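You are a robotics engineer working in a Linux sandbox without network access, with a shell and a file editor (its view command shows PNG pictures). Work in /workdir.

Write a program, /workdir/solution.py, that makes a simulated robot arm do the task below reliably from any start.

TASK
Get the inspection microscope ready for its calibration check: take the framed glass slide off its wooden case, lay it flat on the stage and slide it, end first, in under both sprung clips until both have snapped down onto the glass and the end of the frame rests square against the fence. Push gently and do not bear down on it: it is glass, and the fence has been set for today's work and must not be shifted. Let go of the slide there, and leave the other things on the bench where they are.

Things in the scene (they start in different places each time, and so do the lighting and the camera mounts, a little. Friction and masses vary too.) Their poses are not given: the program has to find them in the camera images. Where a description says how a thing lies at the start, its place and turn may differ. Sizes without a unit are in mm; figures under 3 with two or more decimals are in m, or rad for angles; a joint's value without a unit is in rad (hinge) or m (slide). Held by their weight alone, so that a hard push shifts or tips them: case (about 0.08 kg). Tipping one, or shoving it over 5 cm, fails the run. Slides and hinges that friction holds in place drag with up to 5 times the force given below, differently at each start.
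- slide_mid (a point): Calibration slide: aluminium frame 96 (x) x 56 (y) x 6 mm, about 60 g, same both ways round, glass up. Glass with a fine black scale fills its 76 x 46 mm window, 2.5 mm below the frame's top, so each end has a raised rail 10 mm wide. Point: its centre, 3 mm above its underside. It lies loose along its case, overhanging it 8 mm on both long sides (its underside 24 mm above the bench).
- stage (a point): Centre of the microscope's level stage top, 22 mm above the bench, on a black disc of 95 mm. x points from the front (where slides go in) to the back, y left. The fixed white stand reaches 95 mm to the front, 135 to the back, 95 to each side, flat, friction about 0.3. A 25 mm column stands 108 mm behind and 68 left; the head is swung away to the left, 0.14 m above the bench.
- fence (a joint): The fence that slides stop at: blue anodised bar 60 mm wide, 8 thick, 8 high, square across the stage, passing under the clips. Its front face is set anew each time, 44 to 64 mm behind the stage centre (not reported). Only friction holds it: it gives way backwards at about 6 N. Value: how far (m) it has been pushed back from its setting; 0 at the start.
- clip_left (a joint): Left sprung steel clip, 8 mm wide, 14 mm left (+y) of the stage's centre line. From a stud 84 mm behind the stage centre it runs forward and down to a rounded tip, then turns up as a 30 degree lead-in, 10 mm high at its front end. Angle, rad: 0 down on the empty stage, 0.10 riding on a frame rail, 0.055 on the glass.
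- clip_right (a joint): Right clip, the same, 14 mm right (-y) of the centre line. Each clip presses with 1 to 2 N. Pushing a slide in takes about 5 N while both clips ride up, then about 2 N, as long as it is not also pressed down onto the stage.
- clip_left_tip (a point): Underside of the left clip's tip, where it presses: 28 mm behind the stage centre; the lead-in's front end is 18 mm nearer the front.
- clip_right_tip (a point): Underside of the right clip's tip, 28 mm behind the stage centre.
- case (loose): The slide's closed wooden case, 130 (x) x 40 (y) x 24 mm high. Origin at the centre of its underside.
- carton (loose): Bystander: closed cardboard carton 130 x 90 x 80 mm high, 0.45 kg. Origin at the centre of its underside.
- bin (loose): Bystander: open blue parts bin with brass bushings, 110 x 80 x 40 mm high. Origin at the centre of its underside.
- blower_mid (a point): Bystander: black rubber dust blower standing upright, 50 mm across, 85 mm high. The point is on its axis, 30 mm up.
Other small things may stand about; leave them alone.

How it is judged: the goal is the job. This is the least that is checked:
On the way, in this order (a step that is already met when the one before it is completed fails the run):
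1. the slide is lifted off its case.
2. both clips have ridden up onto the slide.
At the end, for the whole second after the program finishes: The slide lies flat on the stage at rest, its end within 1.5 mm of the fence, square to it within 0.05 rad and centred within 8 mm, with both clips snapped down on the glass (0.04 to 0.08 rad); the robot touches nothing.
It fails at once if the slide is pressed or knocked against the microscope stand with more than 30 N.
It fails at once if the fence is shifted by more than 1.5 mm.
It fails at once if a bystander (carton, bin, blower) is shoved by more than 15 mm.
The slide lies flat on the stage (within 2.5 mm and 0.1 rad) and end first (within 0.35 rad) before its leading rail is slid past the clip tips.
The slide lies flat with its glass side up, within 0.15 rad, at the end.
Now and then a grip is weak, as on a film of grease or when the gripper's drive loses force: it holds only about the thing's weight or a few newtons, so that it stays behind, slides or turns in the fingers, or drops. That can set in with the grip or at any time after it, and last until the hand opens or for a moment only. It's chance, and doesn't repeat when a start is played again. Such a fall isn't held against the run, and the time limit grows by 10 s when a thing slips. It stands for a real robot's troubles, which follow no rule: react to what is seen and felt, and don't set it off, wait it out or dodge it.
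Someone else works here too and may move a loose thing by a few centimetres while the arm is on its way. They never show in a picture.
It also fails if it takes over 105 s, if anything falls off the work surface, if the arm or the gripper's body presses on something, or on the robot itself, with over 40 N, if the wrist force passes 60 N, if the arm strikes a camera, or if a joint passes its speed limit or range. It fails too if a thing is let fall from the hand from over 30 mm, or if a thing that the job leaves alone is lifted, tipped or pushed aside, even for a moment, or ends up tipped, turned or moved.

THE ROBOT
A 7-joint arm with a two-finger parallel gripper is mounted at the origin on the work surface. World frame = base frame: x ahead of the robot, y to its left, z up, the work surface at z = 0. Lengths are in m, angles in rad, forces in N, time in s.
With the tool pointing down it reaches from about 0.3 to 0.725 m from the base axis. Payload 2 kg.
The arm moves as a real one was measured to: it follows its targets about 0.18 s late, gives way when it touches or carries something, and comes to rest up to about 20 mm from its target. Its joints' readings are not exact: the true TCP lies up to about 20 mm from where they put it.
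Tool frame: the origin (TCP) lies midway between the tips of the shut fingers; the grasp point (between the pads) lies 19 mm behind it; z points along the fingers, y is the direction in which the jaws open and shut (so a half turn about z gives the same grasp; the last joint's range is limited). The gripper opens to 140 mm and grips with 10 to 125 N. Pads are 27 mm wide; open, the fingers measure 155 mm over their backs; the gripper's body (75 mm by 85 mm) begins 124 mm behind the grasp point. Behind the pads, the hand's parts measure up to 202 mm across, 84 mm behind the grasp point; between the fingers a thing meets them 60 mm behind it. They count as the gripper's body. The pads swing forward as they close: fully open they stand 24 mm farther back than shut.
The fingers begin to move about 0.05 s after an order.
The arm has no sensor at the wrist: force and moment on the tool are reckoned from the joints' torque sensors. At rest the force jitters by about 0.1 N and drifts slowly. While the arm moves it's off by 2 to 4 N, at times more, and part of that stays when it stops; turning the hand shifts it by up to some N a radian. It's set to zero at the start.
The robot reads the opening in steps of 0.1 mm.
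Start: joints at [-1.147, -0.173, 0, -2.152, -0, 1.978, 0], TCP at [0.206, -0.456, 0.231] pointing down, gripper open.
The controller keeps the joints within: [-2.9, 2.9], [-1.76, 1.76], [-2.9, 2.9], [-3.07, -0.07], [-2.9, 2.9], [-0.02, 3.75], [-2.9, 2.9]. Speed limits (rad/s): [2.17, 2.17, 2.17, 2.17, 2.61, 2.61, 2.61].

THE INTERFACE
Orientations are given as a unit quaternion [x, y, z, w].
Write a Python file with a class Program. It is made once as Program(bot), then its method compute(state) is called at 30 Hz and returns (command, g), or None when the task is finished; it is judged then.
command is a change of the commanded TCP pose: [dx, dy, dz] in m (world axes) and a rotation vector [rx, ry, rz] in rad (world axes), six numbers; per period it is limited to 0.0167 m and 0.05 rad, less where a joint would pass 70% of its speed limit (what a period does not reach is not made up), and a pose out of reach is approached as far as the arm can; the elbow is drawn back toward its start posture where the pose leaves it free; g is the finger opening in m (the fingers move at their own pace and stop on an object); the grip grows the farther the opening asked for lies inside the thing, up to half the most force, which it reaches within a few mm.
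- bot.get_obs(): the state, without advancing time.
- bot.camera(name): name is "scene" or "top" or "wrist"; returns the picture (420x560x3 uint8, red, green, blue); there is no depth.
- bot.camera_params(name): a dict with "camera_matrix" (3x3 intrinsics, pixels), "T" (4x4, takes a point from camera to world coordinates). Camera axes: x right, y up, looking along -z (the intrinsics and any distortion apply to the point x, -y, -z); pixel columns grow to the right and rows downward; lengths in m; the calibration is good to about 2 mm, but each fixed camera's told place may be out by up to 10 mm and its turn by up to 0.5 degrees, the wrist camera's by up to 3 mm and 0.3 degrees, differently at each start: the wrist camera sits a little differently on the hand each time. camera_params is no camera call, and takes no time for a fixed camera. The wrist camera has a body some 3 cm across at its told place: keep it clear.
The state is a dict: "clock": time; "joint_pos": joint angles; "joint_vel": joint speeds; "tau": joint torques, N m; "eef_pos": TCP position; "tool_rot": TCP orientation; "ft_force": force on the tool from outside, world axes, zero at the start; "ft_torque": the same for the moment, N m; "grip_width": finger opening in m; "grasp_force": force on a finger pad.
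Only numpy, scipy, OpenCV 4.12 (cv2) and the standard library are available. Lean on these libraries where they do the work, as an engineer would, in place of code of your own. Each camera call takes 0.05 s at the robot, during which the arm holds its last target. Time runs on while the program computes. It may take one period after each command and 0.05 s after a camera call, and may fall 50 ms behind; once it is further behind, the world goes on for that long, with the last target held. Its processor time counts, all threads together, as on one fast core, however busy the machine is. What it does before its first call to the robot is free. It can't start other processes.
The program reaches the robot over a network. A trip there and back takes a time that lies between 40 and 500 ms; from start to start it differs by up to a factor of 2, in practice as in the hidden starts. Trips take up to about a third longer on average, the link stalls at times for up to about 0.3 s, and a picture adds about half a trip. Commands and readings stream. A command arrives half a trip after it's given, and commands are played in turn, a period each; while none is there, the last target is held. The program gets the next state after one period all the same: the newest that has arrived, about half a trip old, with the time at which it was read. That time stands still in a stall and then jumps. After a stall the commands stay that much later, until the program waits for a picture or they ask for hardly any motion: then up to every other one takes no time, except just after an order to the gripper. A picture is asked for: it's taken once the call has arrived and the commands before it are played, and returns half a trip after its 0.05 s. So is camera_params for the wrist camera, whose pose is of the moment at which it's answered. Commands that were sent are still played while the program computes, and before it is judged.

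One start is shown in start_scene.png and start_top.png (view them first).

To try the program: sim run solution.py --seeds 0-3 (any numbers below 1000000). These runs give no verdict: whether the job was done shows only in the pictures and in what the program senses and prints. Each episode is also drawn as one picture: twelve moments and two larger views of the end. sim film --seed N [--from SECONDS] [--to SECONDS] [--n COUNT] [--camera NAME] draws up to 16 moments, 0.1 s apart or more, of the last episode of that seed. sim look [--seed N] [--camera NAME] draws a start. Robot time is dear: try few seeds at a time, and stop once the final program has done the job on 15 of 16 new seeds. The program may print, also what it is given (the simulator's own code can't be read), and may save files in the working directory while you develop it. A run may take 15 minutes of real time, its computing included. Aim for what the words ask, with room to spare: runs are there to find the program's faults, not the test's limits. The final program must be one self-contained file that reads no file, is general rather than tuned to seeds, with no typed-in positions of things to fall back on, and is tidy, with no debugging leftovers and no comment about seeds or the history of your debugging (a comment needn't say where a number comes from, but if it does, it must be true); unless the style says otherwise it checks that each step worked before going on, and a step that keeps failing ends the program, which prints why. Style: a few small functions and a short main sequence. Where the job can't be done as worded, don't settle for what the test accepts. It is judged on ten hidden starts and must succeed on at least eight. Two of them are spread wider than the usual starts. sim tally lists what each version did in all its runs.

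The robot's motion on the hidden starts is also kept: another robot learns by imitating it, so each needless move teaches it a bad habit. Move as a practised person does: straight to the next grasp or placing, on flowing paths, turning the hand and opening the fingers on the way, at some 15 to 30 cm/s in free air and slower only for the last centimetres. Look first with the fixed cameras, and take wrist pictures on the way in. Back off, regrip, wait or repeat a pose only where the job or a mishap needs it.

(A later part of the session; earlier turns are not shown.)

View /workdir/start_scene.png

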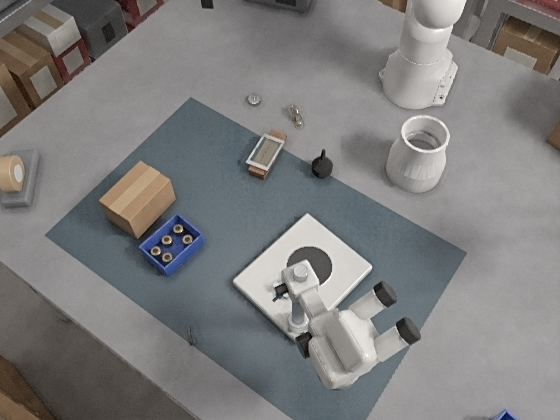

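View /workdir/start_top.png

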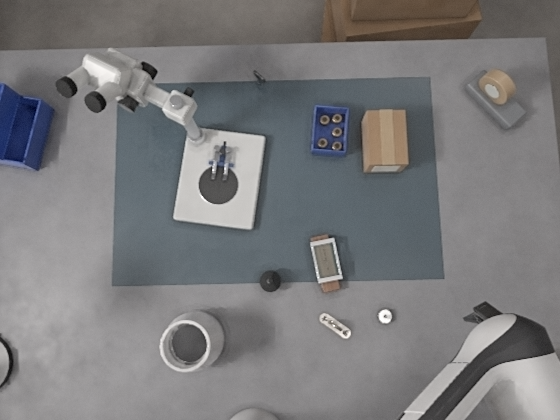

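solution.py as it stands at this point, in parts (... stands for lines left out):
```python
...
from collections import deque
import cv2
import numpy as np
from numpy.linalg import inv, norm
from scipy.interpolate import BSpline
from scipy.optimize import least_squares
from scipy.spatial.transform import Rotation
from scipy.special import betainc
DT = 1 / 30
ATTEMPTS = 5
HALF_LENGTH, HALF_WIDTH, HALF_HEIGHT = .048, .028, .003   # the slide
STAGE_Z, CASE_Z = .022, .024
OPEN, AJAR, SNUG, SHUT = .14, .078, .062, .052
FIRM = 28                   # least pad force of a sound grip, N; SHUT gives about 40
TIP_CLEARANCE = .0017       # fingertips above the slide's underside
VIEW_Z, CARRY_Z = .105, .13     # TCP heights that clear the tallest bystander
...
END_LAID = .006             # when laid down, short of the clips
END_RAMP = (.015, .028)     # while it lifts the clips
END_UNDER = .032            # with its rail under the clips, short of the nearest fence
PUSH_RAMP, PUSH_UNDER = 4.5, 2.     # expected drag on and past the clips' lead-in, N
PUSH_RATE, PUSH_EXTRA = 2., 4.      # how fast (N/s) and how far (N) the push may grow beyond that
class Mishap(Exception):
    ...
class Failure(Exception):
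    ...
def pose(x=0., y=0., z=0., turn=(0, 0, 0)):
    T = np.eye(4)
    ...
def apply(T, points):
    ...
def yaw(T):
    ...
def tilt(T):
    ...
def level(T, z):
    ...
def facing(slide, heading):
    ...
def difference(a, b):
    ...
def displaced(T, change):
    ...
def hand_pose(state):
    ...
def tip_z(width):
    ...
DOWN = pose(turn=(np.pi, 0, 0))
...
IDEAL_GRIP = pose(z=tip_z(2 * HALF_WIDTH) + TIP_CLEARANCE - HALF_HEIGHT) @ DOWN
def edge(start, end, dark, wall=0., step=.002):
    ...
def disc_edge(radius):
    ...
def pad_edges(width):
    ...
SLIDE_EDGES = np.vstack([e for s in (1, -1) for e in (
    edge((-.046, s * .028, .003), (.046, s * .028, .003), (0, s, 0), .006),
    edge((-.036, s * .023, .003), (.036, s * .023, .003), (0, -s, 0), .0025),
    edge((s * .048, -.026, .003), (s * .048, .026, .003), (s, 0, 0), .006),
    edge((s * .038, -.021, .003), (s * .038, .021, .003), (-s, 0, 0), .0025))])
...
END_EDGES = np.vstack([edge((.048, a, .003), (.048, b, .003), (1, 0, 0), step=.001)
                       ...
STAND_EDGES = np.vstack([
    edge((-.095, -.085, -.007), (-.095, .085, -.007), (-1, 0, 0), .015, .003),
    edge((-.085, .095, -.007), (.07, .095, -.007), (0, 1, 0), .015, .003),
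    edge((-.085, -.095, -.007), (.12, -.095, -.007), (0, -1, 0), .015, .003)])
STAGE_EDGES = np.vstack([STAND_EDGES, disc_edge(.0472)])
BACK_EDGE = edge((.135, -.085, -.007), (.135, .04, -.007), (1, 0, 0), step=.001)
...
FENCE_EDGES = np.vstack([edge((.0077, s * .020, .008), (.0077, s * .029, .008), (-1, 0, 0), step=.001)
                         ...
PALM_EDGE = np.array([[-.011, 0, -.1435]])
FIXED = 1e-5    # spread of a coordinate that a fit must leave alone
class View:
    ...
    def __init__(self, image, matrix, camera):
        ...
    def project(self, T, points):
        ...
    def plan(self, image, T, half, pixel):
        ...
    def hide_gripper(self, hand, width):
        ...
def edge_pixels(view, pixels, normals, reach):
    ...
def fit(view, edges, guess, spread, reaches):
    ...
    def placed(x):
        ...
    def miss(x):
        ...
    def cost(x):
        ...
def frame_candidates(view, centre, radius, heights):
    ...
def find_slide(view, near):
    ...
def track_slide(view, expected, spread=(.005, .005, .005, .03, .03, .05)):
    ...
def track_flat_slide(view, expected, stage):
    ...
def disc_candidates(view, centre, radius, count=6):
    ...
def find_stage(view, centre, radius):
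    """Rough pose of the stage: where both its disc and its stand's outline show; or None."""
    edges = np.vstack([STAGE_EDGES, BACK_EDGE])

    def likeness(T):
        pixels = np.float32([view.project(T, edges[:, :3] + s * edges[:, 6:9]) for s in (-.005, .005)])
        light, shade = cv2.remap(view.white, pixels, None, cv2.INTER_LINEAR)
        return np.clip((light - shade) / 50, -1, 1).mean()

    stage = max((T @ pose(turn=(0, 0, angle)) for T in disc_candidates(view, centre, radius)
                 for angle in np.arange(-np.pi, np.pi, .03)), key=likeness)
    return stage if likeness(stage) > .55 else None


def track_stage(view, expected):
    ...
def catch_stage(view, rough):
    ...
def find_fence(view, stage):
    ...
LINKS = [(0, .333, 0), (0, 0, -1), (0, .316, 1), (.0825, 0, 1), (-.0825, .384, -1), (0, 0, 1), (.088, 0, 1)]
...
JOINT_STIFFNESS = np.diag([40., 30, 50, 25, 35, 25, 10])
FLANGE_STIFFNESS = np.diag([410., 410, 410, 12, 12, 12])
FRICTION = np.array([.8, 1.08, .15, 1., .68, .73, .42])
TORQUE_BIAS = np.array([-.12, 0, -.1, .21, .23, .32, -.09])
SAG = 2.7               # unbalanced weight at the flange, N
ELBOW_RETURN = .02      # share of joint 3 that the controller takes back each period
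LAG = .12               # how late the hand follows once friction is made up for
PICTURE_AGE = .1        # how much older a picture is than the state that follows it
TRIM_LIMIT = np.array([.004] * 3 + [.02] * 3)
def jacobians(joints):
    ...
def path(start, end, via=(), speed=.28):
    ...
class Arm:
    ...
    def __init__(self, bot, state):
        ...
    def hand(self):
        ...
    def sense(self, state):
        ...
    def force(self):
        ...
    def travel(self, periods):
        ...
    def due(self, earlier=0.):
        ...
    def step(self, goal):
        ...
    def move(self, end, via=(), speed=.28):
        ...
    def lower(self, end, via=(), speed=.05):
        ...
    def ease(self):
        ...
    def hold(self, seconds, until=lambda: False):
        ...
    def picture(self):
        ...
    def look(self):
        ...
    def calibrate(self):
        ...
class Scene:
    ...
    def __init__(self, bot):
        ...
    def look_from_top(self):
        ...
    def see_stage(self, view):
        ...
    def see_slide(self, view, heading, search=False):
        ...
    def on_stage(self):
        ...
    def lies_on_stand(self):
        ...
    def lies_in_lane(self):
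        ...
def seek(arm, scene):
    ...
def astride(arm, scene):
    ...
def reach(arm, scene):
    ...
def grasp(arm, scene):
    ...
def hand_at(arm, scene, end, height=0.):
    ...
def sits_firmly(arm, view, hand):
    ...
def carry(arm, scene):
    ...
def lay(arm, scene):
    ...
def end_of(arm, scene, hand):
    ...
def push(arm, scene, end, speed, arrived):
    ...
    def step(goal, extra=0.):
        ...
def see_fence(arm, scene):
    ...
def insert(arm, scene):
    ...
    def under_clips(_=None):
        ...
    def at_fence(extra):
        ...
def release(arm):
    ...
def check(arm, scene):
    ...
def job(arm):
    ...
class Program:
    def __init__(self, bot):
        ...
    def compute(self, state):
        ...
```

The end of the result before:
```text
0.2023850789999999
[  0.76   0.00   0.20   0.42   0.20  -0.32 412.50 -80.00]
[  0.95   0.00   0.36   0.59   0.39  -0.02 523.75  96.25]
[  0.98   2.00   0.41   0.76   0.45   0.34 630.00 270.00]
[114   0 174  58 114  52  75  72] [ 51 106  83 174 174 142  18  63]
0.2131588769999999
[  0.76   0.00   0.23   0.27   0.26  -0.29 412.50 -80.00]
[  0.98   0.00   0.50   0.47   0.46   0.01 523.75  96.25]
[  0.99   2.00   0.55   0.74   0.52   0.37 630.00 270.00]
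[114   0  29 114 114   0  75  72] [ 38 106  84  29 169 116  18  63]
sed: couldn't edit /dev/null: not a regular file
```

```bash
cd /workdir && sed -i 's/likeness(stage) > .55/likeness(stage) > .62/; s/count=6/count=5/' solution.py && python3 dev/show.py 220073058 2 5.5 23 | grep -v "^[0-9-]* [0-9]* \["
```

```bash
cd /workdir && python3 dev/show.py 220108744 3 7 24 | grep -v "^[0-9-]* [0-9]* \["
```

```text
 5.77 [449.8  -9.6  42.5] e [  0.5   0.0  -1.2  -1.4   2.0  -0.9] c [  3.0  -0.7   0.4] F [ -1.2  -0.9   2.2] 78.0 0 reach/lower
 5.83 [449.8  -9.7  42.5] e [  0.5   0.1  -1.2  -1.4   2.0  -0.8] c [  2.9  -0.7   0.4] F [ -1.4  -1.1   1.9] 78.0 0 reach/lower
 5.92 [449.8  -9.7  42.5] e [  0.5   0.1  -1.2  -1.4   1.9  -0.8] c [  2.9  -0.7   0.4] F [ -1.3  -1.2   2.0] 78.0 0 reach/lower
 5.98 [449.8  -9.8  42.5] e [  0.5   0.1  -1.2  -1.4   1.9  -0.8] c [  2.9  -0.7   0.5] F [ -1.3  -1.1   2.0] 78.0 0 reach/lower
 6.03 [449.8  -9.9  42.5] e [  0.5   0.1  -1.2  -1.4   1.9  -0.8] c [  2.9  -0.7   0.5] F [ -1.4  -1.1   2.0] 78.0 0 reach/lower
 6.09 [449.8 -10.0  42.5] e [  0.5   0.1  -1.2  -1.4   1.9  -0.8] c [  2.9  -0.7   0.6] F [ -1.4  -1.1   2.0] 78.0 0 reach/lower
 6.18 [449.8 -10.1  42.5] e [  0.5   0.1  -1.2  -1.4   1.9  -0.8] c [  2.9  -0.7   0.6] F [ -1.4  -1.1   2.1] 78.0 0 reach/lower
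 6.22 [449.8 -10.2  42.6] e [  0.5   0.0  -1.2  -1.3   1.9  -0.9] c [  2.8  -0.7   0.6] F [ -1.4  -1.0   2.1] 78.0 0 reach/lower
 6.29 [449.9 -10.3  42.6] e [  0.6  -0.1  -0.8  -1.4   1.4  -0.9] c [  2.8  -0.7   0.7] F [ -1.4  -1.0   2.4] 78.0 0 reach/lower
 6.38 [450.0 -10.5  42.3] e [  0.8  -0.3  -0.1  -1.7   0.0  -0.6] c [  2.8  -0.6   0.7] F [ -1.2  -0.9   2.0] 78.0 0 reach/lower
 6.45 [450.0 -10.7  41.6] e [  0.7  -0.4   0.8  -2.1  -1.1  -0.3] c [  2.8  -0.6   0.7] F [ -1.5  -0.6   2.0] 78.0 0 reach/lower
 6.50 [449.9 -10.7  40.8] e [  0.6  -0.6   1.9  -2.5  -1.8  -0.0] c [  2.7  -0.6   0.7] F [ -1.5   0.2   2.0] 78.0 0 reach/lower
 6.57 [449.8 -10.7  39.2] e [  0.5  -0.7   2.4  -2.8  -2.5   0.2] c [  2.7  -0.5   0.7] F [ -0.8  -0.2   1.8] 78.0 0 reach/lower
 6.57 [449.8 -10.7  39.2] e [  0.4  -0.8   4.6  -3.2  -2.3  -0.1] c [  2.7  -0.5   0.6] F [ -0.8  -0.2   1.8] 78.0 0 reach/lower
 6.57 [449.8 -10.7  39.2] e [  0.4  -0.8   6.5  -3.6  -2.1  -0.3] c [  2.7  -0.4   0.6] F [ -0.8  -0.2   1.8] 78.0 0 reach/lower
 6.57 [449.8 -10.7  39.2] e [  0.4  -0.9   8.3  -3.9  -1.9  -0.4] c [  2.8  -0.4   0.5] F [ -0.8  -0.2   1.8] 78.0 0 grasp/hold
 6.85 [449.2 -10.5  30.9] e [ -0.2  -0.7   1.4  -2.6  -1.8   0.5] c [  2.9  -0.3   0.6] F [ -2.1   0.8   2.2] 78.0 0 grasp/hold
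 6.92 [449.1 -10.4  29.4] e [ -0.3  -0.7   1.1  -2.3  -1.3   0.5] c [  3.4  -0.2   0.8] F [ -1.9   0.1   3.0] 78.0 0 grasp/hold
-- picture 2
 7.71 [449.1  -9.9  27.3] e [ -0.3  -0.2   0.7  -1.2  -0.2   0.8] c [  4.7   0.3   1.0] F [ -1.1  -0.4   3.2] 62.0 0 grasp/lower
 7.76 [449.1  -9.8  27.3] e [ -0.3  -0.2   0.7  -1.2  -0.1   0.9] c [  6.4   1.4   1.4] F [ -1.2  -0.3   3.1] 62.0 0 grasp/lower
 7.81 [449.1  -9.8  27.3] e [ -0.3  -0.2   0.7  -1.2  -0.1   0.9] c [  8.0   2.6   1.8] F [ -1.2  -0.4   3.2] 62.0 0 grasp/lower
 7.91 [449.1  -9.8  27.3] e [ -0.3  -0.2   0.7  -1.2  -0.1   0.9] c [  7.8   3.6   1.9] F [ -1.1  -0.3   3.1] 62.0 0 grasp/lower
 7.94 [449.1  -9.8  27.3] e [ -0.3  -0.2   0.7  -1.2  -0.1   0.9] c [  7.6   3.6   1.9] F [ -1.3  -0.4   3.2] 62.0 0 grasp/lower
 8.01 [449.1  -9.8  27.3] e [ -0.3  -0.2   0.7  -1.2  -0.1   0.9] c [  7.6   3.6   1.9] F [ -1.3  -0.3   3.1] 62.0 0 grasp/lower
 8.07 [449.1  -9.8  27.3] e [ -0.3  -0.2   0.7  -1.2  -0.2   0.9] c [  7.7   3.6   1.9] F [ -1.3  -0.3   3.1] 62.0 0 grasp/lower
 8.18 [449.1  -9.8  27.3] e [ -0.3  -0.2   0.7  -1.1  -0.1   0.8] c [  8.1   3.6   1.8] F [ -1.2  -0.4   3.2] 62.0 0 grasp/lower
 8.20 [449.1  -9.8  27.3] e [ -0.3  -0.2   0.7  -1.1  -0.2   0.8] c [  8.5   3.5   1.7] F [ -1.2  -0.3   3.3] 62.0 0 grasp/lower
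 8.27 [449.0  -9.8  27.2] e [ -0.3  -0.2   0.8  -1.2  -0.2   0.8] c [  8.5   3.1   1.7] F [ -1.2  -0.3   3.4] 62.0 0 grasp/lower
 8.38 [449.0  -9.6  27.0] e [ -0.4  -0.1   0.7  -1.3  -0.2   1.0] c [  8.6   2.6   1.6] F [ -1.2  -0.5   3.2] 62.0 0 grasp/hold
 8.44 [448.9  -9.5  26.9] e [ -0.4  -0.1   0.7  -1.6  -0.2   1.2] c [  8.6   2.2   1.6] F [ -1.1  -0.7   3.1] 62.0 0 grasp/hold
 8.52 [448.9  -9.4  26.7] e [ -0.4  -0.0   0.7  -1.8  -0.2   1.3] c [  8.6   1.9   1.6] F [ -1.0  -0.5   3.2] 62.0 0 grasp/hold
 8.54 [448.9  -9.4  26.6] e [ -0.4  -0.1   0.7  -2.1  -0.4   1.3] c [  8.6   1.7   1.6] F [ -1.1  -0.6   3.2] 62.0 0 grasp/hold
 8.61 [448.8  -9.3  26.5] e [ -0.4  -0.1   0.7  -2.1  -0.3   1.2] c [  8.6   1.7   1.5] F [ -1.1  -0.4   3.2] 62.0 0 grasp/hold
-- picture 3
 9.18 [449.0  -9.4  26.1] e [ -0.2  -0.2   0.5  -1.8  -0.3   0.5] c [  8.6   1.7   1.5] F [ -1.2  -0.3   3.2] 62.0 0 grasp
 9.18 [449.0  -9.4  26.1] e [ -0.2  -0.2   0.5  -1.8  -0.3   0.5] c [  8.6   1.8   1.5] F [ -1.2  -0.3   3.2] 62.0 0 grasp
 9.18 [449.0  -9.4  26.1] e [ -0.2  -0.2   0.5  -1.8  -0.3   0.5] c [  8.6   1.8   1.5] F [ -1.2  -0.3   3.2] 62.0 0 grasp
 9.45 [449.0  -9.4  26.1] e [ -0.2  -0.2   0.4  -1.7  -0.3   0.6] c [  8.7   1.9   1.5] F [ -1.3  -0.4   3.2] 62.0 0 grasp/hold
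 9.53 [449.0  -9.4  26.1] e [ -0.2  -0.2   0.4  -1.7  -0.3   0.6] c [  8.7   2.0   1.5] F [ -1.2  -0.4   3.1] 62.0 0 grasp/hold
 9.57 [449.0  -9.4  26.1] e [ -0.2  -0.2   0.4  -1.7  -0.3   0.6] c [  8.7   2.0   1.5] F [ -1.3  -0.4   3.2] 62.0 0 grasp/hold
 9.64 [449.0  -9.4  26.1] e [ -0.1  -0.2   0.4  -1.7  -0.3   0.6] c [  8.7   2.1   1.4] F [ -1.3  -0.4   3.2] 58.9 0 grasp/hold
 9.72 [449.1  -9.4  26.2] e [ -0.1  -0.2   0.5  -1.7  -0.4   0.6] c [  8.7   2.2   1.4] F [ -4.8  -0.3  12.4] 55.3 10 grasp/hold
 9.78 [449.7  -9.4  26.5] e [  0.6  -0.2   0.8  -1.7  -1.5   0.6] c [  7.2   2.6   2.5] F [ -1.3  -0.6   3.0] 54.2 28 lay/carry/move
 9.86 [450.1  -9.8  26.6] e [  1.0  -0.1   0.9  -1.6  -2.0   0.6] c [  4.2   3.2   4.7] F [ -2.5  -0.3   4.8] 53.4 41 lay/carry/move
 9.91 [450.1 -10.7  26.6] e [  1.0  -0.1   0.9  -1.6  -2.0   0.6] c [  1.2   3.0   7.0] F [ -2.1  -0.3   3.3] 53.4 41 lay/carry/move
 9.97 [450.1 -11.9  26.6] e [  1.0  -0.1   0.9  -1.6  -2.0   0.5] c [ -1.3   2.9   8.8] F [ -2.1  -0.3   3.3] 53.4 41 lay/carry/move
10.07 [450.1 -13.5  26.6] e [  1.0  -0.1   1.0  -1.5  -2.0   0.5] c [ -1.3   3.0   8.8] F [ -2.1  -0.3   3.2] 53.4 41 lay/carry/move
10.12 [450.0 -15.4  26.6] e [  1.0  -0.2   0.9  -1.5  -2.0   0.5] c [ -1.3   3.3   8.8] F [ -2.1  -0.2   3.3] 53.4 41 lay/carry/move
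10.18 [449.9 -17.6  26.6] e [  1.0  -0.2   1.0  -1.5  -2.0   0.5] c [ -1.3   3.6   8.8] F [ -2.2  -0.2   3.3] 53.4 41 lay/carry/move
10.24 [449.8 -19.9  26.6] e [  1.0  -0.2   1.0  -1.4  -2.0   0.4] c [ -1.2   3.8   8.8] F [ -2.1  -0.2   3.3] 53.4 41 lay/carry/move
10.32 [449.8 -22.3  26.7] e [  1.1  -0.2   1.0  -1.4  -2.2   0.4] c [ -2.1   3.9   8.6] F [ -2.3  -0.2   2.5] 53.4 41 lay/carry/move
10.37 [450.1 -24.8  27.0] e [  1.5  -0.2  -0.5  -1.5  -3.0   0.1] c [ -3.9   3.9   8.2] F [ -2.2  -0.3   1.1] 53.4 41 lay/carry/move
10.45 [449.7 -27.1  29.8] e [  1.3  -0.2  -3.7  -1.7   0.8  -0.4] c [ -5.7   4.0   7.8] F [ -1.7  -0.9  -1.1] 53.4 41 lay/carry/move
10.52 [448.7 -28.7  36.0] e [  0.4  -0.4  -7.4  -2.1   8.2  -1.5] c [ -7.2   4.1   7.4] F [ -3.0  -1.6  -1.6] 53.4 41 lay/carry/move
10.57 [448.6 -29.3  45.1] e [  0.5  -1.2 -11.8  -2.4  13.0  -3.7] c [ -7.3   4.2   7.4] F [ -1.8  -1.3  -1.5] 53.4 41 lay/carry/move
10.64 [449.4 -27.1  59.2] e [  1.6  -2.6 -13.4  -1.8  15.7  -4.0] c [ -6.3   4.2   7.0] F [ -1.4  -2.7  -1.1] 53.4 41 lay/carry/move
10.71 [450.8 -20.8  75.9] e [  3.2  -4.4 -13.0   0.1  15.0  -3.1] c [ -3.7   4.2   5.6] F [ -1.0  -2.5  -0.5] 53.4 41 lay/carry/move
10.78 [452.3  -9.2  93.2] e [  4.9  -6.3 -10.4   1.4  11.0  -5.9] c [ -0.5   4.2   3.4] F [ -3.0  -1.7   1.0] 53.4 41 lay/carry/move
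10.82 [453.2   2.7 105.1] e [  5.8 -12.1  -9.8   1.5   6.0  -8.9] c [  2.4   4.4   1.3] F [ -2.6  -2.4   0.8] 53.4 41 lay/carry/move
10.89 [453.3  23.3 118.0] e [  5.9 -11.9  -4.5   1.4  -1.2  -9.4] c [  3.1   4.7  -0.0] F [ -2.0  -2.4   3.0] 53.4 41 lay/carry/move
10.94 [452.5  40.5 125.1] e [  4.9 -16.5  -2.1   0.6  -6.9 -10.1] c [  3.0   4.8   0.0] F [ -1.9  -2.1   3.3] 53.4 41 lay/carry/move
10.94 [452.6  39.4 125.1] e [  4.8 -39.8  -4.3  -0.7  -8.2 -15.6] c [  3.0   4.7   0.0] F [ -1.9  -2.1   3.3] 53.4 41 lay/carry/move
11.09 [447.3  95.6 133.7] e [ -0.9  -5.4   3.7  -2.0 -18.5  -4.3] c [  2.8   3.3   0.0] F [ -1.6  -0.7   0.3] 53.4 41 lay/carry/move
11.14 [445.2 112.0 134.2] e [ -3.4 -10.1   4.5  -4.0 -21.7  -4.3] c [  3.1   1.8   0.0] F [ -2.2  -0.8   1.6] 53.4 41 lay/carry/move
11.24 [441.1 141.7 133.4] e [ -7.9  -0.4   4.8  -6.8 -23.4  -0.9] c [  3.5   0.2   0.0] F [ -1.5  -1.4   2.3] 53.4 41 lay/carry/move
11.32 [439.0 159.6 131.6] e [-10.4  -1.1   4.6  -7.0 -21.3  -0.4] c [  3.8  -0.3   0.0] F [ -1.5   0.6   1.6] 53.4 41 lay/carry/move
11.39 [438.4 172.1 129.0] e [-11.3  -5.6   4.4  -5.6 -18.1  -2.1] c [  3.8  -0.4   0.0] F [ -2.0  -2.6   1.0] 53.4 41 lay/carry/move
11.46 [439.6 182.2 126.0] e [-10.4 -10.6   4.6  -2.2 -16.6  -5.6] c [  3.8  -0.4   0.0] F [ -0.8  -2.2   1.3] 53.4 41 lay/carry/move
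11.53 [441.1 194.3 121.8] e [ -9.1 -11.4   4.2   2.5 -14.2  -8.5] c [  3.8  -0.4   0.1] F [ -2.1  -1.1   1.3] 53.4 41 lay/carry/move
11.59 [442.2 203.9 117.9] e [ -8.2 -12.8   4.7   4.6 -12.6 -10.0] c [  3.8  -0.4   0.1] F [ -2.1  -0.7   3.0] 53.4 41 lay/carry/move
11.66 [443.0 213.8 112.7] e [ -7.6 -11.2   4.7   4.7 -10.9  -9.4] c [  3.8  -0.3   0.1] F [ -1.7  -0.5   2.3] 53.4 41 lay/carry/move
11.72 [443.4 221.8 106.9] e [ -7.2  -9.3   4.3   1.9  -9.5  -7.3] c [  3.7  -0.3   0.2] F [ -1.4  -0.6   0.4] 53.4 41 lay/carry/move
-- picture 4
12.38 [445.7 234.1  80.7] e [ -4.9  -4.2  -4.3  -7.8  -2.8  -1.7] c [  5.1   1.0   1.0] F [ -2.9  -1.1   2.4] 53.4 41 lay/carry/lower
12.46 [445.5 235.1  80.9] e [ -4.8  -3.8  -4.1  -7.6  -3.3  -1.1] c [  6.5   2.1   1.7] F [ -2.8  -1.0   2.5] 53.4 41 lay/carry/lower
12.50 [445.0 236.2  81.0] e [ -4.8  -3.6  -4.0  -7.5  -3.4  -0.8] c [  7.7   3.0   2.3] F [ -2.8  -1.1   2.5] 53.4 41 lay/carry/lower
12.53 [444.4 237.4  81.0] e [ -4.7  -3.6  -4.0  -7.5  -3.4  -0.7] c [  6.3   2.1   1.7] F [ -2.8  -1.3   2.4] 53.4 41 lay/carry/lower
12.65 [443.6 238.9  81.0] e [ -4.8  -3.5  -4.0  -7.5  -3.5  -0.5] c [  4.9   1.2   1.1] F [ -2.6  -1.4   2.5] 53.4 41 lay/carry/lower
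12.70 [442.9 240.2  81.0] e [ -4.8  -3.5  -4.0  -7.5  -3.5  -0.5] c [  3.8   0.4   0.6] F [ -2.6  -1.5   2.5] 53.4 41 lay/carry/lower
12.79 [442.3 241.5  81.1] e [ -4.6  -3.5  -3.9  -7.4  -3.7  -0.6] c [  3.8   0.5   0.6] F [ -2.6  -1.3   2.0] 53.4 41 lay/carry/lower
12.86 [442.2 242.7  81.4] e [ -4.1  -3.5  -3.6  -7.0  -4.4  -1.0] c [  3.8   0.5   0.6] F [ -2.6  -1.6   1.9] 53.4 41 lay/carry/lower
12.93 [443.0 243.8  81.6] e [ -2.9  -3.3  -3.2  -6.4  -5.7  -1.4] c [  3.8   0.4   0.6] F [ -2.8  -1.1   2.6] 53.4 41 lay/carry/lower
12.99 [444.8 244.6  81.1] e [ -1.6  -2.9  -2.1  -5.5  -7.7  -1.0] c [  3.8   0.4   0.6] F [ -2.5  -0.7   2.9] 53.4 41 lay/carry/lower
13.04 [446.6 244.8  79.7] e [ -1.4  -2.4  -0.4  -4.5  -9.1  -0.2] c [  3.7   0.4   0.7] F [ -2.9   0.3   2.8] 53.4 41 lay/carry/lower
13.12 [450.0 243.8  75.2] e [ -0.3  -2.7  -0.6  -4.1 -11.4  -0.7] c [  3.6   0.4   0.7] F [ -2.5  -0.6   2.8] 53.4 41 lay/carry/lower
13.19 [452.9 242.8  70.2] e [ -0.0  -2.7  -0.4  -4.0 -11.7  -0.8] c [  3.6   0.4   0.7] F [ -1.3  -1.4   2.5] 53.4 41 lay/carry/lower
13.26 [455.1 241.8  64.4] e [ -0.3  -2.8  -0.4  -4.0  -9.9  -0.6] c [  3.5   0.4   0.7] F [ -1.4  -1.7   0.8] 53.4 41 lay/carry/lower
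13.32 [457.1 240.9  58.5] e [ -0.4  -2.7  -0.5  -4.1  -8.1  -0.3] c [  3.1   1.0   0.8] F [ -1.7  -2.3   0.3] 53.4 41 lay/carry/lower
13.38 [458.7 240.4  53.3] e [ -0.6  -2.5   0.1  -4.2  -6.5   0.1] c [  2.2   2.0   1.0] F [ -2.3  -1.5   0.3] 53.4 41 lay/carry/lower
13.46 [460.2 240.1  47.2] e [ -0.2  -2.2  -1.0  -4.5  -5.1  -0.1] c [  1.1   2.7   2.0] F [ -2.2  -0.4   1.0] 53.4 41 lay/carry/hold
13.53 [461.0 240.1  42.4] e [ -0.1  -1.9  -1.4  -4.6  -3.6   0.0] c [ -0.2   3.1   3.6] F [ -2.2   1.4   0.8] 53.4 41 lay/carry/hold
13.57 [461.3 240.2  39.8] e [ -0.1  -1.6  -0.4  -4.6  -2.1   0.7] c [ -1.3   2.1   5.8] F [ -2.6   0.5   0.9] 53.4 41 lay/carry/hold
-- picture 5
13.65 [461.6 240.6  35.8] e [ -0.1  -1.1   1.7  -4.5   0.6   2.2] c [ -1.6   1.8   6.8] F [ -3.3  -0.4   1.3] 53.4 41 lay/lower
14.22 [461.6 241.6  32.2] e [ -0.1  -0.1  -1.9  -6.1  -0.5   3.0] c [ -0.5   2.9   4.2] F [ -3.4  -1.4  -0.1] 53.4 41 lay/lower
14.29 [461.6 241.5  32.2] e [ -0.1  -0.1  -1.9  -6.2  -0.5   3.0] c [  0.5   3.7   2.2] F [ -3.3  -1.4  -0.2] 53.4 41 lay/lower
14.39 [461.6 241.5  32.2] e [ -0.1  -0.1  -1.9  -6.2  -0.5   3.0] c [  0.9   4.2   1.1] F [ -3.2  -1.3  -0.2] 53.4 41 lay/lower
14.44 [461.7 241.4  32.2] e [ -0.1  -0.1  -1.9  -6.2  -0.5   3.0] c [  0.9   4.2   1.1] F [ -3.2  -1.3  -0.1] 53.4 41 lay/lower
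14.53 [461.7 241.4  32.2] e [ -0.1  -0.1  -1.9  -6.2  -0.5   2.9] c [  0.9   4.2   1.1] F [ -3.2  -1.3  -0.1] 53.4 41 lay/lower
14.57 [461.7 241.3  32.2] e [ -0.1  -0.2  -1.9  -6.2  -0.5   2.9] c [  0.9   4.2   1.1] F [ -3.2  -1.2  -0.1] 53.4 41 lay/lower
14.62 [461.7 241.3  32.2] e [ -0.1  -0.2  -1.9  -6.1  -0.5   2.7] c [  0.9   4.2   1.1] F [ -3.2  -1.2  -0.2] 53.4 41 lay/lower
14.72 [461.8 241.2  32.2] e [ -0.2  -0.1  -2.0  -5.8  -0.3   1.8] c [  0.9   4.3   1.1] F [ -3.3  -1.4  -0.1] 53.4 41 lay/lower
14.80 [461.9 241.3  32.2] e [ -0.1  -0.0  -1.8  -5.4  -0.5   1.0] c [  0.9   4.3   1.1] F [ -2.9  -1.3   0.1] 53.4 41 lay/lower
14.86 [461.9 241.4  32.2] e [  0.0   0.0  -1.5  -5.1  -0.8   0.5] c [  0.9   4.2   1.1] F [ -2.9  -1.5  -0.0] 53.4 41 lay/lower
14.91 [461.9 241.4  32.1] e [  0.1   0.1  -1.1  -4.9  -1.1   0.2] c [  0.9   4.2   1.1] F [ -3.2  -1.6   0.2] 53.4 41 lay/lower
14.95 [461.9 241.5  31.9] e [  0.1   0.0  -0.5  -4.7  -1.4  -0.0] c [  0.9   4.2   1.1] F [ -3.0  -1.7   0.2] 53.4 41 lay/lower
15.06 [461.6 241.6  31.2] e [ -0.1   0.0  -0.3  -4.3  -2.0  -0.3] c [  0.9   4.2   1.1] F [ -2.7  -1.5   0.5] 53.4 41 lay/lower
15.12 [461.3 241.7  30.6] e [ -0.2  -0.0   0.0  -4.1  -2.1  -0.4] c [  0.9   4.1   1.1] F [ -2.7  -1.3   0.1] 53.4 41 lay/lower
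15.19 [461.2 241.8  29.8] e [ -0.3  -0.1   0.2  -3.8  -2.2  -0.7] c [  0.9   4.1   1.1] F [ -2.9  -1.3  -0.0] 53.4 41 lay/lower
15.26 [461.0 241.9  28.9] e [ -0.3  -0.1   0.3  -3.6  -2.3  -0.9] c [  0.9   4.1   1.1] F [ -3.1  -1.3   0.0] 53.4 41 lay/lower
15.31 [460.9 242.0  28.1] e [ -0.3  -0.2   0.5  -3.5  -2.3  -1.0] c [  1.0   4.1   1.1] F [ -2.7  -1.1   0.3] 53.4 41 lay/lower
15.38 [460.7 242.1  27.0] e [ -0.4  -0.2   0.3  -3.3  -2.2  -1.0] c [  1.2   4.2   1.1] F [ -2.3  -1.0   0.3] 53.4 41 lay/lower
15.45 [460.6 242.3  26.1] e [ -0.4  -0.1   0.2  -3.1  -2.0  -1.0] c [  1.5   4.4   1.2] F [ -1.6  -0.6   0.8] 53.4 41 lay/lower
15.52 [460.6 242.4  25.8] e [ -0.3  -0.1   0.7  -2.8  -2.2  -0.5] c [  1.9   4.7   1.3] F [ -3.1  -1.4   5.6] 53.4 44 lay/lower
15.58 [460.6 242.4  25.8] e [ -0.2  -0.2   1.3  -2.6  -2.1  -0.4] c [  2.3   4.9   1.5] F [ -3.0  -1.6   5.8] 53.4 44 lay/lower
15.64 [460.6 242.4  25.8] e [ -0.2  -0.3   1.7  -2.5  -2.1  -0.3] c [  2.6   5.1   1.4] F [ -3.1  -1.7   6.0] 53.4 44 insert/push/step
15.72 [460.6 242.4  25.8] e [ -0.1  -0.4   2.1  -2.3  -2.0  -0.2] c [  2.2   4.7   1.8] F [ -3.3  -1.9   7.1] 53.4 45 insert/push/step
15.79 [460.6 242.4  25.8] e [ -0.1  -0.4   2.4  -2.2  -1.9  -0.1] c [  1.6   4.3   2.3] F [ -3.5  -2.1   7.7] 53.4 45 insert/push/step
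15.86 [460.6 242.4  25.8] e [ -0.0  -0.5   2.6  -2.0  -1.8   0.0] c [ -0.4   3.1   2.6] F [ -3.6  -2.0   8.0] 53.4 45 insert/push/step
15.92 [460.6 242.4  25.7] e [ -0.0  -0.5   2.7  -1.9  -1.8   0.1] c [ -0.4   3.1   2.6] F [ -3.6  -2.2   8.0] 53.4 45 insert/push/step
15.97 [460.6 242.4  25.7] e [ -0.0  -0.5   2.7  -1.8  -1.7   0.1] c [ -0.4   3.1   2.6] F [ -3.6  -2.0   8.2] 53.4 45 insert/push/step
16.06 [460.6 242.4  25.7] e [ -0.0  -0.5   2.8  -1.7  -1.6   0.1] c [ -0.4   3.1   2.6] F [ -3.6  -2.0   7.9] 53.4 45 insert/push/step
16.12 [460.6 242.4  25.8] e [  0.0  -0.5   2.8  -1.5  -1.6   0.0] c [ -0.4   3.2   2.6] F [ -3.4  -1.9   6.2] 53.4 44 insert/push/step
16.19 [460.7 242.4  25.8] e [  0.1  -0.4   2.8  -1.3  -1.6   0.1] c [  2.5   3.5   3.5] F [ -3.8  -1.9   5.5] 53.4 44 insert/push/step
16.26 [460.8 242.5  25.9] e [  0.0  -0.4   0.1  -1.3  -1.7   0.3] c [  7.2   4.2   4.9] F [ -2.5  -1.2   2.3] 53.4 42 insert/push/step
16.31 [460.9 242.5  25.9] e [ -0.4  -0.4   0.1  -1.3  -1.9   0.1] c [ 11.8   4.8   6.3] F [ -2.4  -0.9   1.7] 53.4 41 insert/push/step
16.38 [461.3 242.6  25.9] e [ -0.9  -0.3   0.1  -1.3  -2.2  -0.0] c [ 13.8   5.0   6.9] F [ -2.7  -0.6   1.2] 53.4 41 insert/push/step
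16.46 [462.4 242.7  25.9] e [ -1.1  -0.2   0.1  -1.0  -2.8  -0.2] c [ 14.5   5.1   7.1] F [ -3.6  -0.9   0.8] 53.4 41 insert/push/step
16.47 [462.5 242.7  25.9] e [ -2.5  -0.2   0.0  -1.0  -2.9  -0.2] c [ 14.7   5.2   7.2] F [ -3.6  -0.9   0.8] 53.4 41 insert/push/step
16.53 [464.0 242.8  25.9] e [ -2.7  -0.1  -0.0  -0.5  -3.5  -0.3] c [ 14.8   5.2   7.2] F [ -3.7  -1.4   1.0] 53.4 41 insert/push/step
16.63 [466.7 242.8  26.0] e [ -1.8  -0.1  -0.0   0.1  -4.6  -0.4] c [ 14.9   5.1   7.2] F [ -3.4  -1.5   1.0] 53.4 41 insert/push/step
16.71 [469.9 242.8  26.2] e [ -0.5  -0.1   0.2   1.0  -6.7  -0.7] c [ 15.0   5.1   7.2] F [ -3.4  -1.0   0.6] 53.4 41 insert/push/step
16.78 [471.6 242.8  26.2] e [ -0.7  -0.1   0.1   1.2  -4.2  -0.5] c [ 15.0   5.1   7.2] F [ -5.2  -1.4  -0.7] 53.4 41 insert/push/step
16.85 [473.8 242.8  26.1] e [ -0.4  -0.1  -0.1   1.6  -5.0  -0.5] c [ 15.0   5.0   7.2] F [ -4.0  -1.3  -0.7] 53.4 41 insert/push/step
16.92 [475.2 243.0  26.2] e [ -0.8   0.1   0.0   1.7  -3.5  -0.5] c [ 15.1   5.0   7.2] F [ -4.3  -1.8  -1.1] 53.4 41 insert/push/step
16.98 [476.5 243.0  26.2] e [ -1.3   0.1  -0.0   1.6  -2.0  -0.6] c [ 15.1   5.0   7.2] F [ -5.4  -2.2  -1.1] 53.4 41 insert/push/step
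17.06 [477.7 243.1  26.2] e [ -1.6   0.2  -0.1   1.4  -0.8  -0.5] c [ 15.1   5.0   7.2] F [ -5.1  -1.0  -1.7] 53.4 41 insert/push/step
17.12 [478.4 243.2  26.2] e [ -2.4   0.3  -0.1   1.1   0.3  -0.3] c [ 15.1   5.0   7.2] F [ -6.2  -1.5  -1.5] 53.4 41 insert/push/step
17.15 [478.8 243.2  26.1] e [ -3.2   0.3  -0.3   1.1   0.7  -0.3] c [ 15.1   4.9   7.2] F [ -9.8  -2.4   6.5] 53.4 46 insert/push/step
17.22 [479.1 243.2  26.1] e [ -4.0   0.3  -0.2   0.5   2.3   0.1] c [ 15.1   4.9   7.2] F [ -7.1  -1.8   0.9] 53.4 42 insert/push/step
17.32 [479.4 243.1  26.1] e [ -4.6   0.2  -0.2  -0.3   4.5   0.5] c [ 15.1   4.9   7.2] F [ -9.1  -1.9   3.5] 53.4 44 insert/push/step
17.38 [479.5 243.1  26.2] e [ -5.3   0.2  -0.2  -0.7   5.5   0.6] c [ 15.1   4.9   7.2] F [ -9.2  -2.0   3.2] 53.4 44 insert/push/step
17.43 [479.6 243.1  26.2] e [ -5.8   0.2  -0.2  -1.0   6.1   0.8] c [ 15.3   4.9   7.2] F [ -8.3  -1.9   0.7] 53.4 42 insert/push/step
17.49 [479.7 243.1  26.2] e [ -6.2   0.2  -0.2  -1.3   6.9   0.9] c [ 15.5   4.9   7.2] F [ -8.2  -1.8   0.8] 53.4 42 insert/push/step
17.58 [480.7 243.1  26.2] e [ -5.5   0.2  -0.2  -1.3   6.3   0.5] c [ 14.4   4.8   6.9] F [ -7.0  -1.4   0.1] 53.4 42 insert/push/step
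17.64 [482.3 243.0  26.2] e [ -4.0   0.1  -0.2  -1.0   5.2  -0.4] c [ 11.6   4.4   6.1] F [ -3.9  -0.4  -2.4] 53.4 41 insert/push/step
17.72 [485.4 242.6  26.2] e [ -1.1  -0.3  -0.3  -0.6   3.5  -1.4] c [  8.9   4.1   5.3] F [ -3.4  -0.9  -1.6] 53.4 41 insert/push/step
17.76 [486.9 242.4  26.1] e [  0.4  -0.5  -0.3  -0.4   2.7  -1.8] c [  7.5   4.0   4.9] F [ -4.0  -0.8   0.7] 53.4 43 insert/push/step
17.79 [487.8 242.3  26.1] e [  1.3  -0.6  -0.3  -0.2   2.1  -1.8] c [  7.1   3.9   4.8] F [ -3.8  -0.3  -1.1] 53.4 42 insert/hold
17.93 [489.5 242.3  26.1] e [  3.0  -0.6  -0.3  -0.0   1.0  -1.8] c [  7.1   3.9   4.8] F [ -4.9  -0.3   0.3] 53.4 42 insert/hold
17.96 [489.6 242.3  26.2] e [  3.1  -0.6  -0.3  -0.1   0.9  -1.8] c [  7.1   4.0   4.8] F [ -4.8  -0.1   0.1] 53.4 42 insert/hold
-- picture 6
18.56 [489.6 242.4  26.1] e [  3.0  -0.5  -0.3  -1.4   0.3  -0.9] c [  6.8   3.9   4.7] F [ -4.7  -1.2   2.9] 53.4 44 insert/push/step
18.67 [489.6 242.4  26.1] e [  3.0  -0.5  -0.3  -1.4   0.3  -0.8] c [  6.7   3.9   4.7] F [ -4.8  -1.3   3.0] 53.4 44 insert/push/step
18.72 [489.5 242.4  26.1] e [  3.0  -0.5  -0.3  -1.4   0.3  -0.8] c [  6.7   3.9   4.7] F [ -4.8  -1.3   3.0] 53.4 44 insert/push/step
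18.78 [489.5 242.5  26.1] e [  3.0  -0.5  -0.3  -1.4   0.3  -0.8] c [  6.6   4.0   4.7] F [ -4.8  -1.3   3.0] 53.4 44 insert/push/step
18.87 [489.5 242.5  26.1] e [  3.0  -0.5  -0.3  -1.4   0.3  -0.8] c [  6.6   4.0   4.7] F [ -4.7  -1.3   3.1] 53.4 44 insert/push/step
18.93 [489.5 242.6  26.1] e [  3.0  -0.5  -0.3  -1.4   0.3  -0.8] c [  6.7   3.9   4.7] F [ -4.8  -1.3   3.0] 53.4 44 insert/push/step
19.00 [489.5 242.6  26.1] e [  3.0  -0.5  -0.3  -1.4   0.3  -0.8] c [  6.9   3.5   4.7] F [ -4.8  -1.3   3.0] 53.4 44 insert/push/step
19.05 [489.4 242.7  26.1] e [  3.0  -0.5  -0.3  -1.5   0.3  -0.8] c [  7.1   3.1   4.7] F [ -4.9  -1.3   3.2] 53.4 44 insert/push/step
19.12 [489.4 242.7  26.1] e [  3.0  -0.5  -0.0  -1.6   0.2  -0.7] c [  7.4   2.5   4.7] F [ -5.1  -1.1   3.3] 53.4 44 insert/push/step
19.18 [489.4 242.8  26.1] e [  2.8  -0.5  -0.0  -1.7   0.2  -0.7] c [  7.7   1.9   4.7] F [ -5.0  -1.2   3.6] 53.4 45 insert/push/step
19.27 [489.3 242.8  26.1] e [  2.3  -0.5  -0.0  -1.7   0.1  -0.5] c [  7.7   1.9   4.7] F [ -5.2  -1.1   3.6] 53.4 45 insert/push/step
19.31 [489.3 242.9  26.1] e [  1.5  -0.5  -0.0  -1.6   0.1  -0.4] c [  7.7   1.9   4.7] F [ -5.5  -0.9   3.4] 53.4 44 insert/push/step
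19.33 [489.3 242.9  26.1] e [  0.6  -0.5  -0.0  -1.4   0.1  -0.3] c [  7.7   1.9   4.7] F [ -5.5  -0.8   3.2] 53.4 44 insert/push/step
19.46 [489.4 242.9  26.1] e [ -0.5  -0.5  -0.1  -0.5   0.5   0.0] c [  7.7   2.0   4.7] F [ -6.1  -0.2   2.6] 53.4 44 insert/push/step
19.52 [489.4 243.0  26.1] e [ -1.7  -0.5  -0.1   0.1   1.2   0.4] c [  7.7   2.0   4.7] F [ -6.0   0.3   2.0] 53.4 43 insert/push/step
19.57 [489.9 243.0  26.1] e [ -2.6  -0.5  -0.1   0.8   1.3   0.6] c [  7.7   2.1   4.7] F [ -6.5  -0.0   2.1] 53.4 43 insert/push/step
19.64 [491.2 242.9  26.1] e [ -2.7  -0.7  -0.2   1.5   0.8   0.2] c [  7.6   2.3   4.7] F [ -4.3   0.1  -0.0] 53.4 42 insert/push/step
19.73 [494.9 242.2  26.1] e [ -0.4  -1.3  -0.2   2.0  -1.4  -1.4] c [  7.5   2.6   4.7] F [ -8.9   0.8  13.9] 53.4 50 insert/push/step
19.74 [495.1 242.2  26.2] e [ -1.7  -1.3  -0.2   2.2  -0.2  -2.2] c [  7.3   3.0   4.7] F [ -3.3  -0.0  -0.7] 53.4 41 insert/push/step
19.80 [496.4 242.2  26.2] e [ -1.9  -1.4  -0.2   2.3   0.6  -2.8] c [  7.0   3.7   4.7] F [ -5.7   0.3   1.2] 53.4 42 insert/push/step
19.93 [498.4 242.3  26.2] e [ -1.2  -1.3  -0.2   2.0   2.1  -3.5] c [  6.7   4.3   4.7] F [ -5.2   0.5   0.4] 53.4 42 insert/push/step
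20.00 [499.5 242.4  26.2] e [ -1.4  -1.2  -0.2   2.0   2.4  -3.5] c [  6.7   4.4   4.7] F [ -6.2  -0.0   2.2] 53.4 43 insert/push/step
20.05 [500.3 242.4  26.2] e [ -1.8  -1.1  -0.3   2.1   2.2  -3.3] c [  6.7   4.4   4.7] F [ -5.1   0.5   3.2] 53.4 44 insert/push/step
20.12 [501.4 242.5  26.2] e [ -1.8  -1.0  -0.3   2.1   2.5  -3.3] c [  6.7   4.4   4.7] F [ -8.8   0.2  11.2] 53.4 49 insert/push/step
20.19 [502.3 242.7  26.2] e [ -2.0  -0.9  -0.3   2.0   2.8  -3.4] c [  6.7   4.5   4.7] F [ -8.5  -0.2  10.0] 53.4 48 insert/push/step
20.26 [503.0 242.8  26.2] e [ -2.1  -0.7  -0.3   1.9   3.1  -3.3] c [  6.7   4.5   4.7] F [ -8.1  -0.6   9.4] 53.4 48 insert/push/step
20.27 [503.0 242.8  26.2] e [ -2.8  -0.7  -0.3   1.9   3.3  -3.3] c [  6.7   4.5   4.7] F [ -8.6  -0.6   7.6] 53.4 47 insert/push/step
20.33 [503.6 243.0  26.2] e [ -2.9  -0.5  -0.3   1.7   3.6  -3.2] c [  6.7   4.5   4.7] F [ -7.1  -0.6   4.8] 53.4 45 insert/push/step
20.47 [504.4 243.4  26.3] e [ -2.6  -0.2  -0.3   1.5   4.1  -3.1] c [  6.7   4.5   4.7] F [ -3.1  -0.4  -0.9] 53.4 42 insert/push/step
20.53 [504.7 243.5  26.3] e [ -2.7  -0.0  -0.3   1.5   4.1  -2.9] c [  6.8   4.5   4.8] F [ -2.6  -0.3  -1.2] 53.4 41 insert/push/step
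20.60 [505.1 243.6  26.3] e [ -2.7   0.1  -0.3   1.5   4.0  -2.8] c [  7.2   4.5   4.8] F [ -2.7  -0.9  -0.2] 53.4 42 insert/push/step
20.67 [505.3 243.7  26.3] e [ -2.7   0.2  -0.3   1.6   3.8  -2.6] c [  7.6   4.6   5.0] F [ -4.4  -1.6   2.1] 53.4 43 insert/push/step
20.73 [505.5 243.7  26.3] e [ -2.7   0.2  -0.3   1.6   3.7  -2.5] c [  8.0   4.6   5.1] F [ -4.4  -1.6   2.2] 53.4 43 insert/push/step
20.80 [505.5 243.8  26.3] e [ -2.7   0.3  -0.3   1.5   3.6  -2.4] c [  8.5   4.6   5.2] F [ -4.1  -1.7   1.8] 53.4 43 insert/push/step
20.86 [505.5 243.8  26.3] e [ -2.8   0.3  -0.3   1.5   3.5  -2.3] c [  8.9   4.7   5.3] F [ -4.2  -1.8   1.9] 53.4 43 insert/push/step
20.92 [505.5 243.8  26.3] e [ -2.8   0.3  -0.3   1.4   3.5  -2.3] c [  9.4   4.7   5.5] F [ -4.3  -1.9   1.9] 53.4 43 insert/push/step
21.00 [505.5 243.8  26.3] e [ -2.8   0.3  -0.3   1.3   3.5  -2.1] c [  9.9   4.7   5.6] F [ -4.3  -1.9   1.6] 53.4 43 insert/push/step
21.06 [505.5 243.8  26.3] e [ -2.8   0.3  -0.3   1.3   3.4  -1.8] c [ 10.3   4.8   5.7] F [ -4.2  -1.8   1.5] 53.4 43 insert/push/step
21.12 [505.5 243.8  26.3] e [ -2.7   0.3  -0.3   1.2   3.4  -1.6] c [ 10.8   4.8   5.8] F [ -4.4  -1.8   1.6] 53.4 43 insert/push/step
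21.18 [505.6 243.8  26.3] e [ -2.7   0.3  -0.3   1.2   3.3  -1.3] c [ 11.3   4.8   6.0] F [ -4.5  -1.9   1.4] 53.4 43 insert/push/step
21.21 [505.6 243.8  26.3] e [ -2.7   0.3  -0.3   1.1   3.3  -1.2] c [ 11.7   4.9   6.1] F [ -4.2  -1.8   1.1] 53.4 43 insert/push/step
21.27 [505.7 243.8  26.3] e [ -2.6   0.3  -0.3   1.1   3.2  -1.1] c [ 12.2   4.9   6.2] F [ -4.0  -1.8   1.3] 53.4 43 insert/push/step
21.38 [506.1 243.9  26.3] e [ -2.2   0.4  -0.3   1.1   2.9  -0.9] c [ 12.7   4.9   6.3] F [ -4.1  -1.8   1.5] 53.4 43 insert/push/step
21.47 [506.5 244.0  26.3] e [ -1.8   0.4  -0.3   1.2   2.5  -0.8] c [ 13.1   5.0   6.5] F [ -3.5  -1.8   1.3] 53.4 43 insert/push/step
21.52 [506.7 244.0  26.3] e [ -1.6   0.5  -0.3   1.2   2.4  -0.8] c [ 13.6   5.0   6.6] F [ -3.8  -1.6   1.2] 53.4 43 insert/push/step
21.61 [507.1 244.0  26.3] e [ -1.2   0.5  -0.3   1.2   2.1  -0.8] c [ 14.1   4.9   6.7] F [ -3.6  -1.7   1.3] 53.4 43 insert/push/step
21.63 [507.2 244.1  26.3] e [ -1.1   0.5  -0.3   1.2   2.0  -0.8] c [ 14.6   4.8   6.8] F [ -3.5  -1.6   1.1] 53.4 43 insert/push/step
21.68 [507.4 244.1  26.3] e [ -0.9   0.6  -0.3   1.2   1.8  -0.8] c [ 15.2   4.7   7.0] F [ -3.8  -1.9   1.1] 53.4 42 insert/push/step
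21.78 [507.9 244.1  26.3] e [ -0.4   0.6  -0.3   1.3   1.5  -0.9] c [ 15.8   4.4   7.1] F [ -3.9  -1.4   0.8] 53.4 42 insert/push/step
21.84 [508.1 244.2  26.3] e [ -0.2   0.6  -0.3   1.3   1.3  -0.9] c [ 16.4   4.1   7.2] F [ -3.9  -1.0   0.5] 53.4 42 insert/push/step
21.93 [508.5 244.2  26.3] e [  0.2   0.7  -0.3   1.3   1.0  -1.0] c [ 17.1   3.6   7.3] F [ -4.2  -0.9   0.1] 53.4 42 insert/push/step
21.98 [508.7 244.2  26.3] e [  0.5   0.7  -0.3   1.3   0.8  -1.0] c [ 17.8   3.1   7.5] F [ -5.5  -1.2   1.7] 53.4 43 insert/push/step
22.05 [508.7 244.2  26.3] e [  0.5   0.7  -0.3   1.3   0.8  -0.7] c [ 18.3   3.1   7.6] F [ -5.5  -1.3   1.5] 53.4 43 insert/push/step
22.10 [508.8 244.2  26.3] e [  0.5   0.7  -0.3   1.3   0.8  -0.6] c [ 18.8   3.1   7.7] F [ -5.4  -1.3   1.4] 53.4 43 insert/push/step
22.20 [508.8 244.2  26.3] e [  0.5   0.7  -0.2   1.2   0.7  -0.3] c [ 19.2   3.1   7.9] F [ -5.5  -1.0   1.3] 53.4 43 insert/push/step
22.24 [508.8 244.2  26.3] e [  0.5   0.7  -0.2   1.2   0.7  -0.1] c [ 19.7   3.1   8.0] F [ -5.5  -0.9   1.1] 53.4 42 insert/push/step
22.29 [508.8 244.1  26.3] e [  0.5   0.6  -0.2   1.2   0.7   0.1] c [ 12.0   2.4   5.9] F [ -5.3  -0.7   0.6] 53.4 42 insert/push/step
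22.38 [508.9 244.1  26.3] e [  0.6   0.6  -0.2   1.2   0.7   0.6] c [  9.2   2.4   5.1] F [ -5.5  -0.3   0.5] 53.4 42 insert/push/step
22.42 [508.9 244.1  26.4] e [  0.6   0.6  -0.2   1.2   0.7   0.7] c [ -0.3   1.9   4.3] F [ -5.5  -0.2   0.5] 53.4 42 release/hold
22.47 [508.9 244.1  26.4] e [  0.6   0.5  -0.2   1.2   0.6   1.1] c [ -1.8   1.9   4.9] F [ -5.9   0.0   0.6] 53.4 42 release/hold
22.58 [508.9 244.0  26.4] e [  0.7   0.5  -0.2   1.2   0.6   1.4] c [ -3.3   1.9   5.5] F [ -6.1   0.1   0.9] 53.4 42 release/hold
22.63 [508.9 244.0  26.4] e [  0.7   0.5  -0.2   1.2   0.6   1.5] c [ -3.7   1.6   7.6] F [ -6.2   0.1   0.7] 53.4 42 check/move
22.72 [509.0 244.0  26.4] e [  0.7   0.5  -0.2   1.2   0.6   1.6] c [ -2.9   1.9   9.7] F [ -6.4  -0.0   0.8] 53.4 42 check/move
22.78 [508.9 244.1  26.3] e [  0.6   0.6  -0.2   1.1   0.6   1.7] c [ -2.9   1.9   9.7] F [ -6.4  -0.7   1.8] 53.4 42 check/move
22.84 [508.9 244.1  26.3] e [  0.6   0.6  -0.3   1.1   0.8   1.7] c [ -3.0   1.9   9.7] F [ -5.2  -0.8  -1.7] 55.8 7 check/move
22.89 [509.0 243.9  26.1] e [  0.7   0.4  -0.5   0.9   0.9   1.4] c [ -3.0   1.9   9.7] F [ -1.6  -0.4   2.1] 67.5 0 check/move
23.00 [509.1 243.7  26.1] e [  0.9   0.2  -0.5   0.8   0.9   1.0] c [ -3.0   1.9   9.7] F [ -1.7  -0.6   2.1] 78.0 0 check/move
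```

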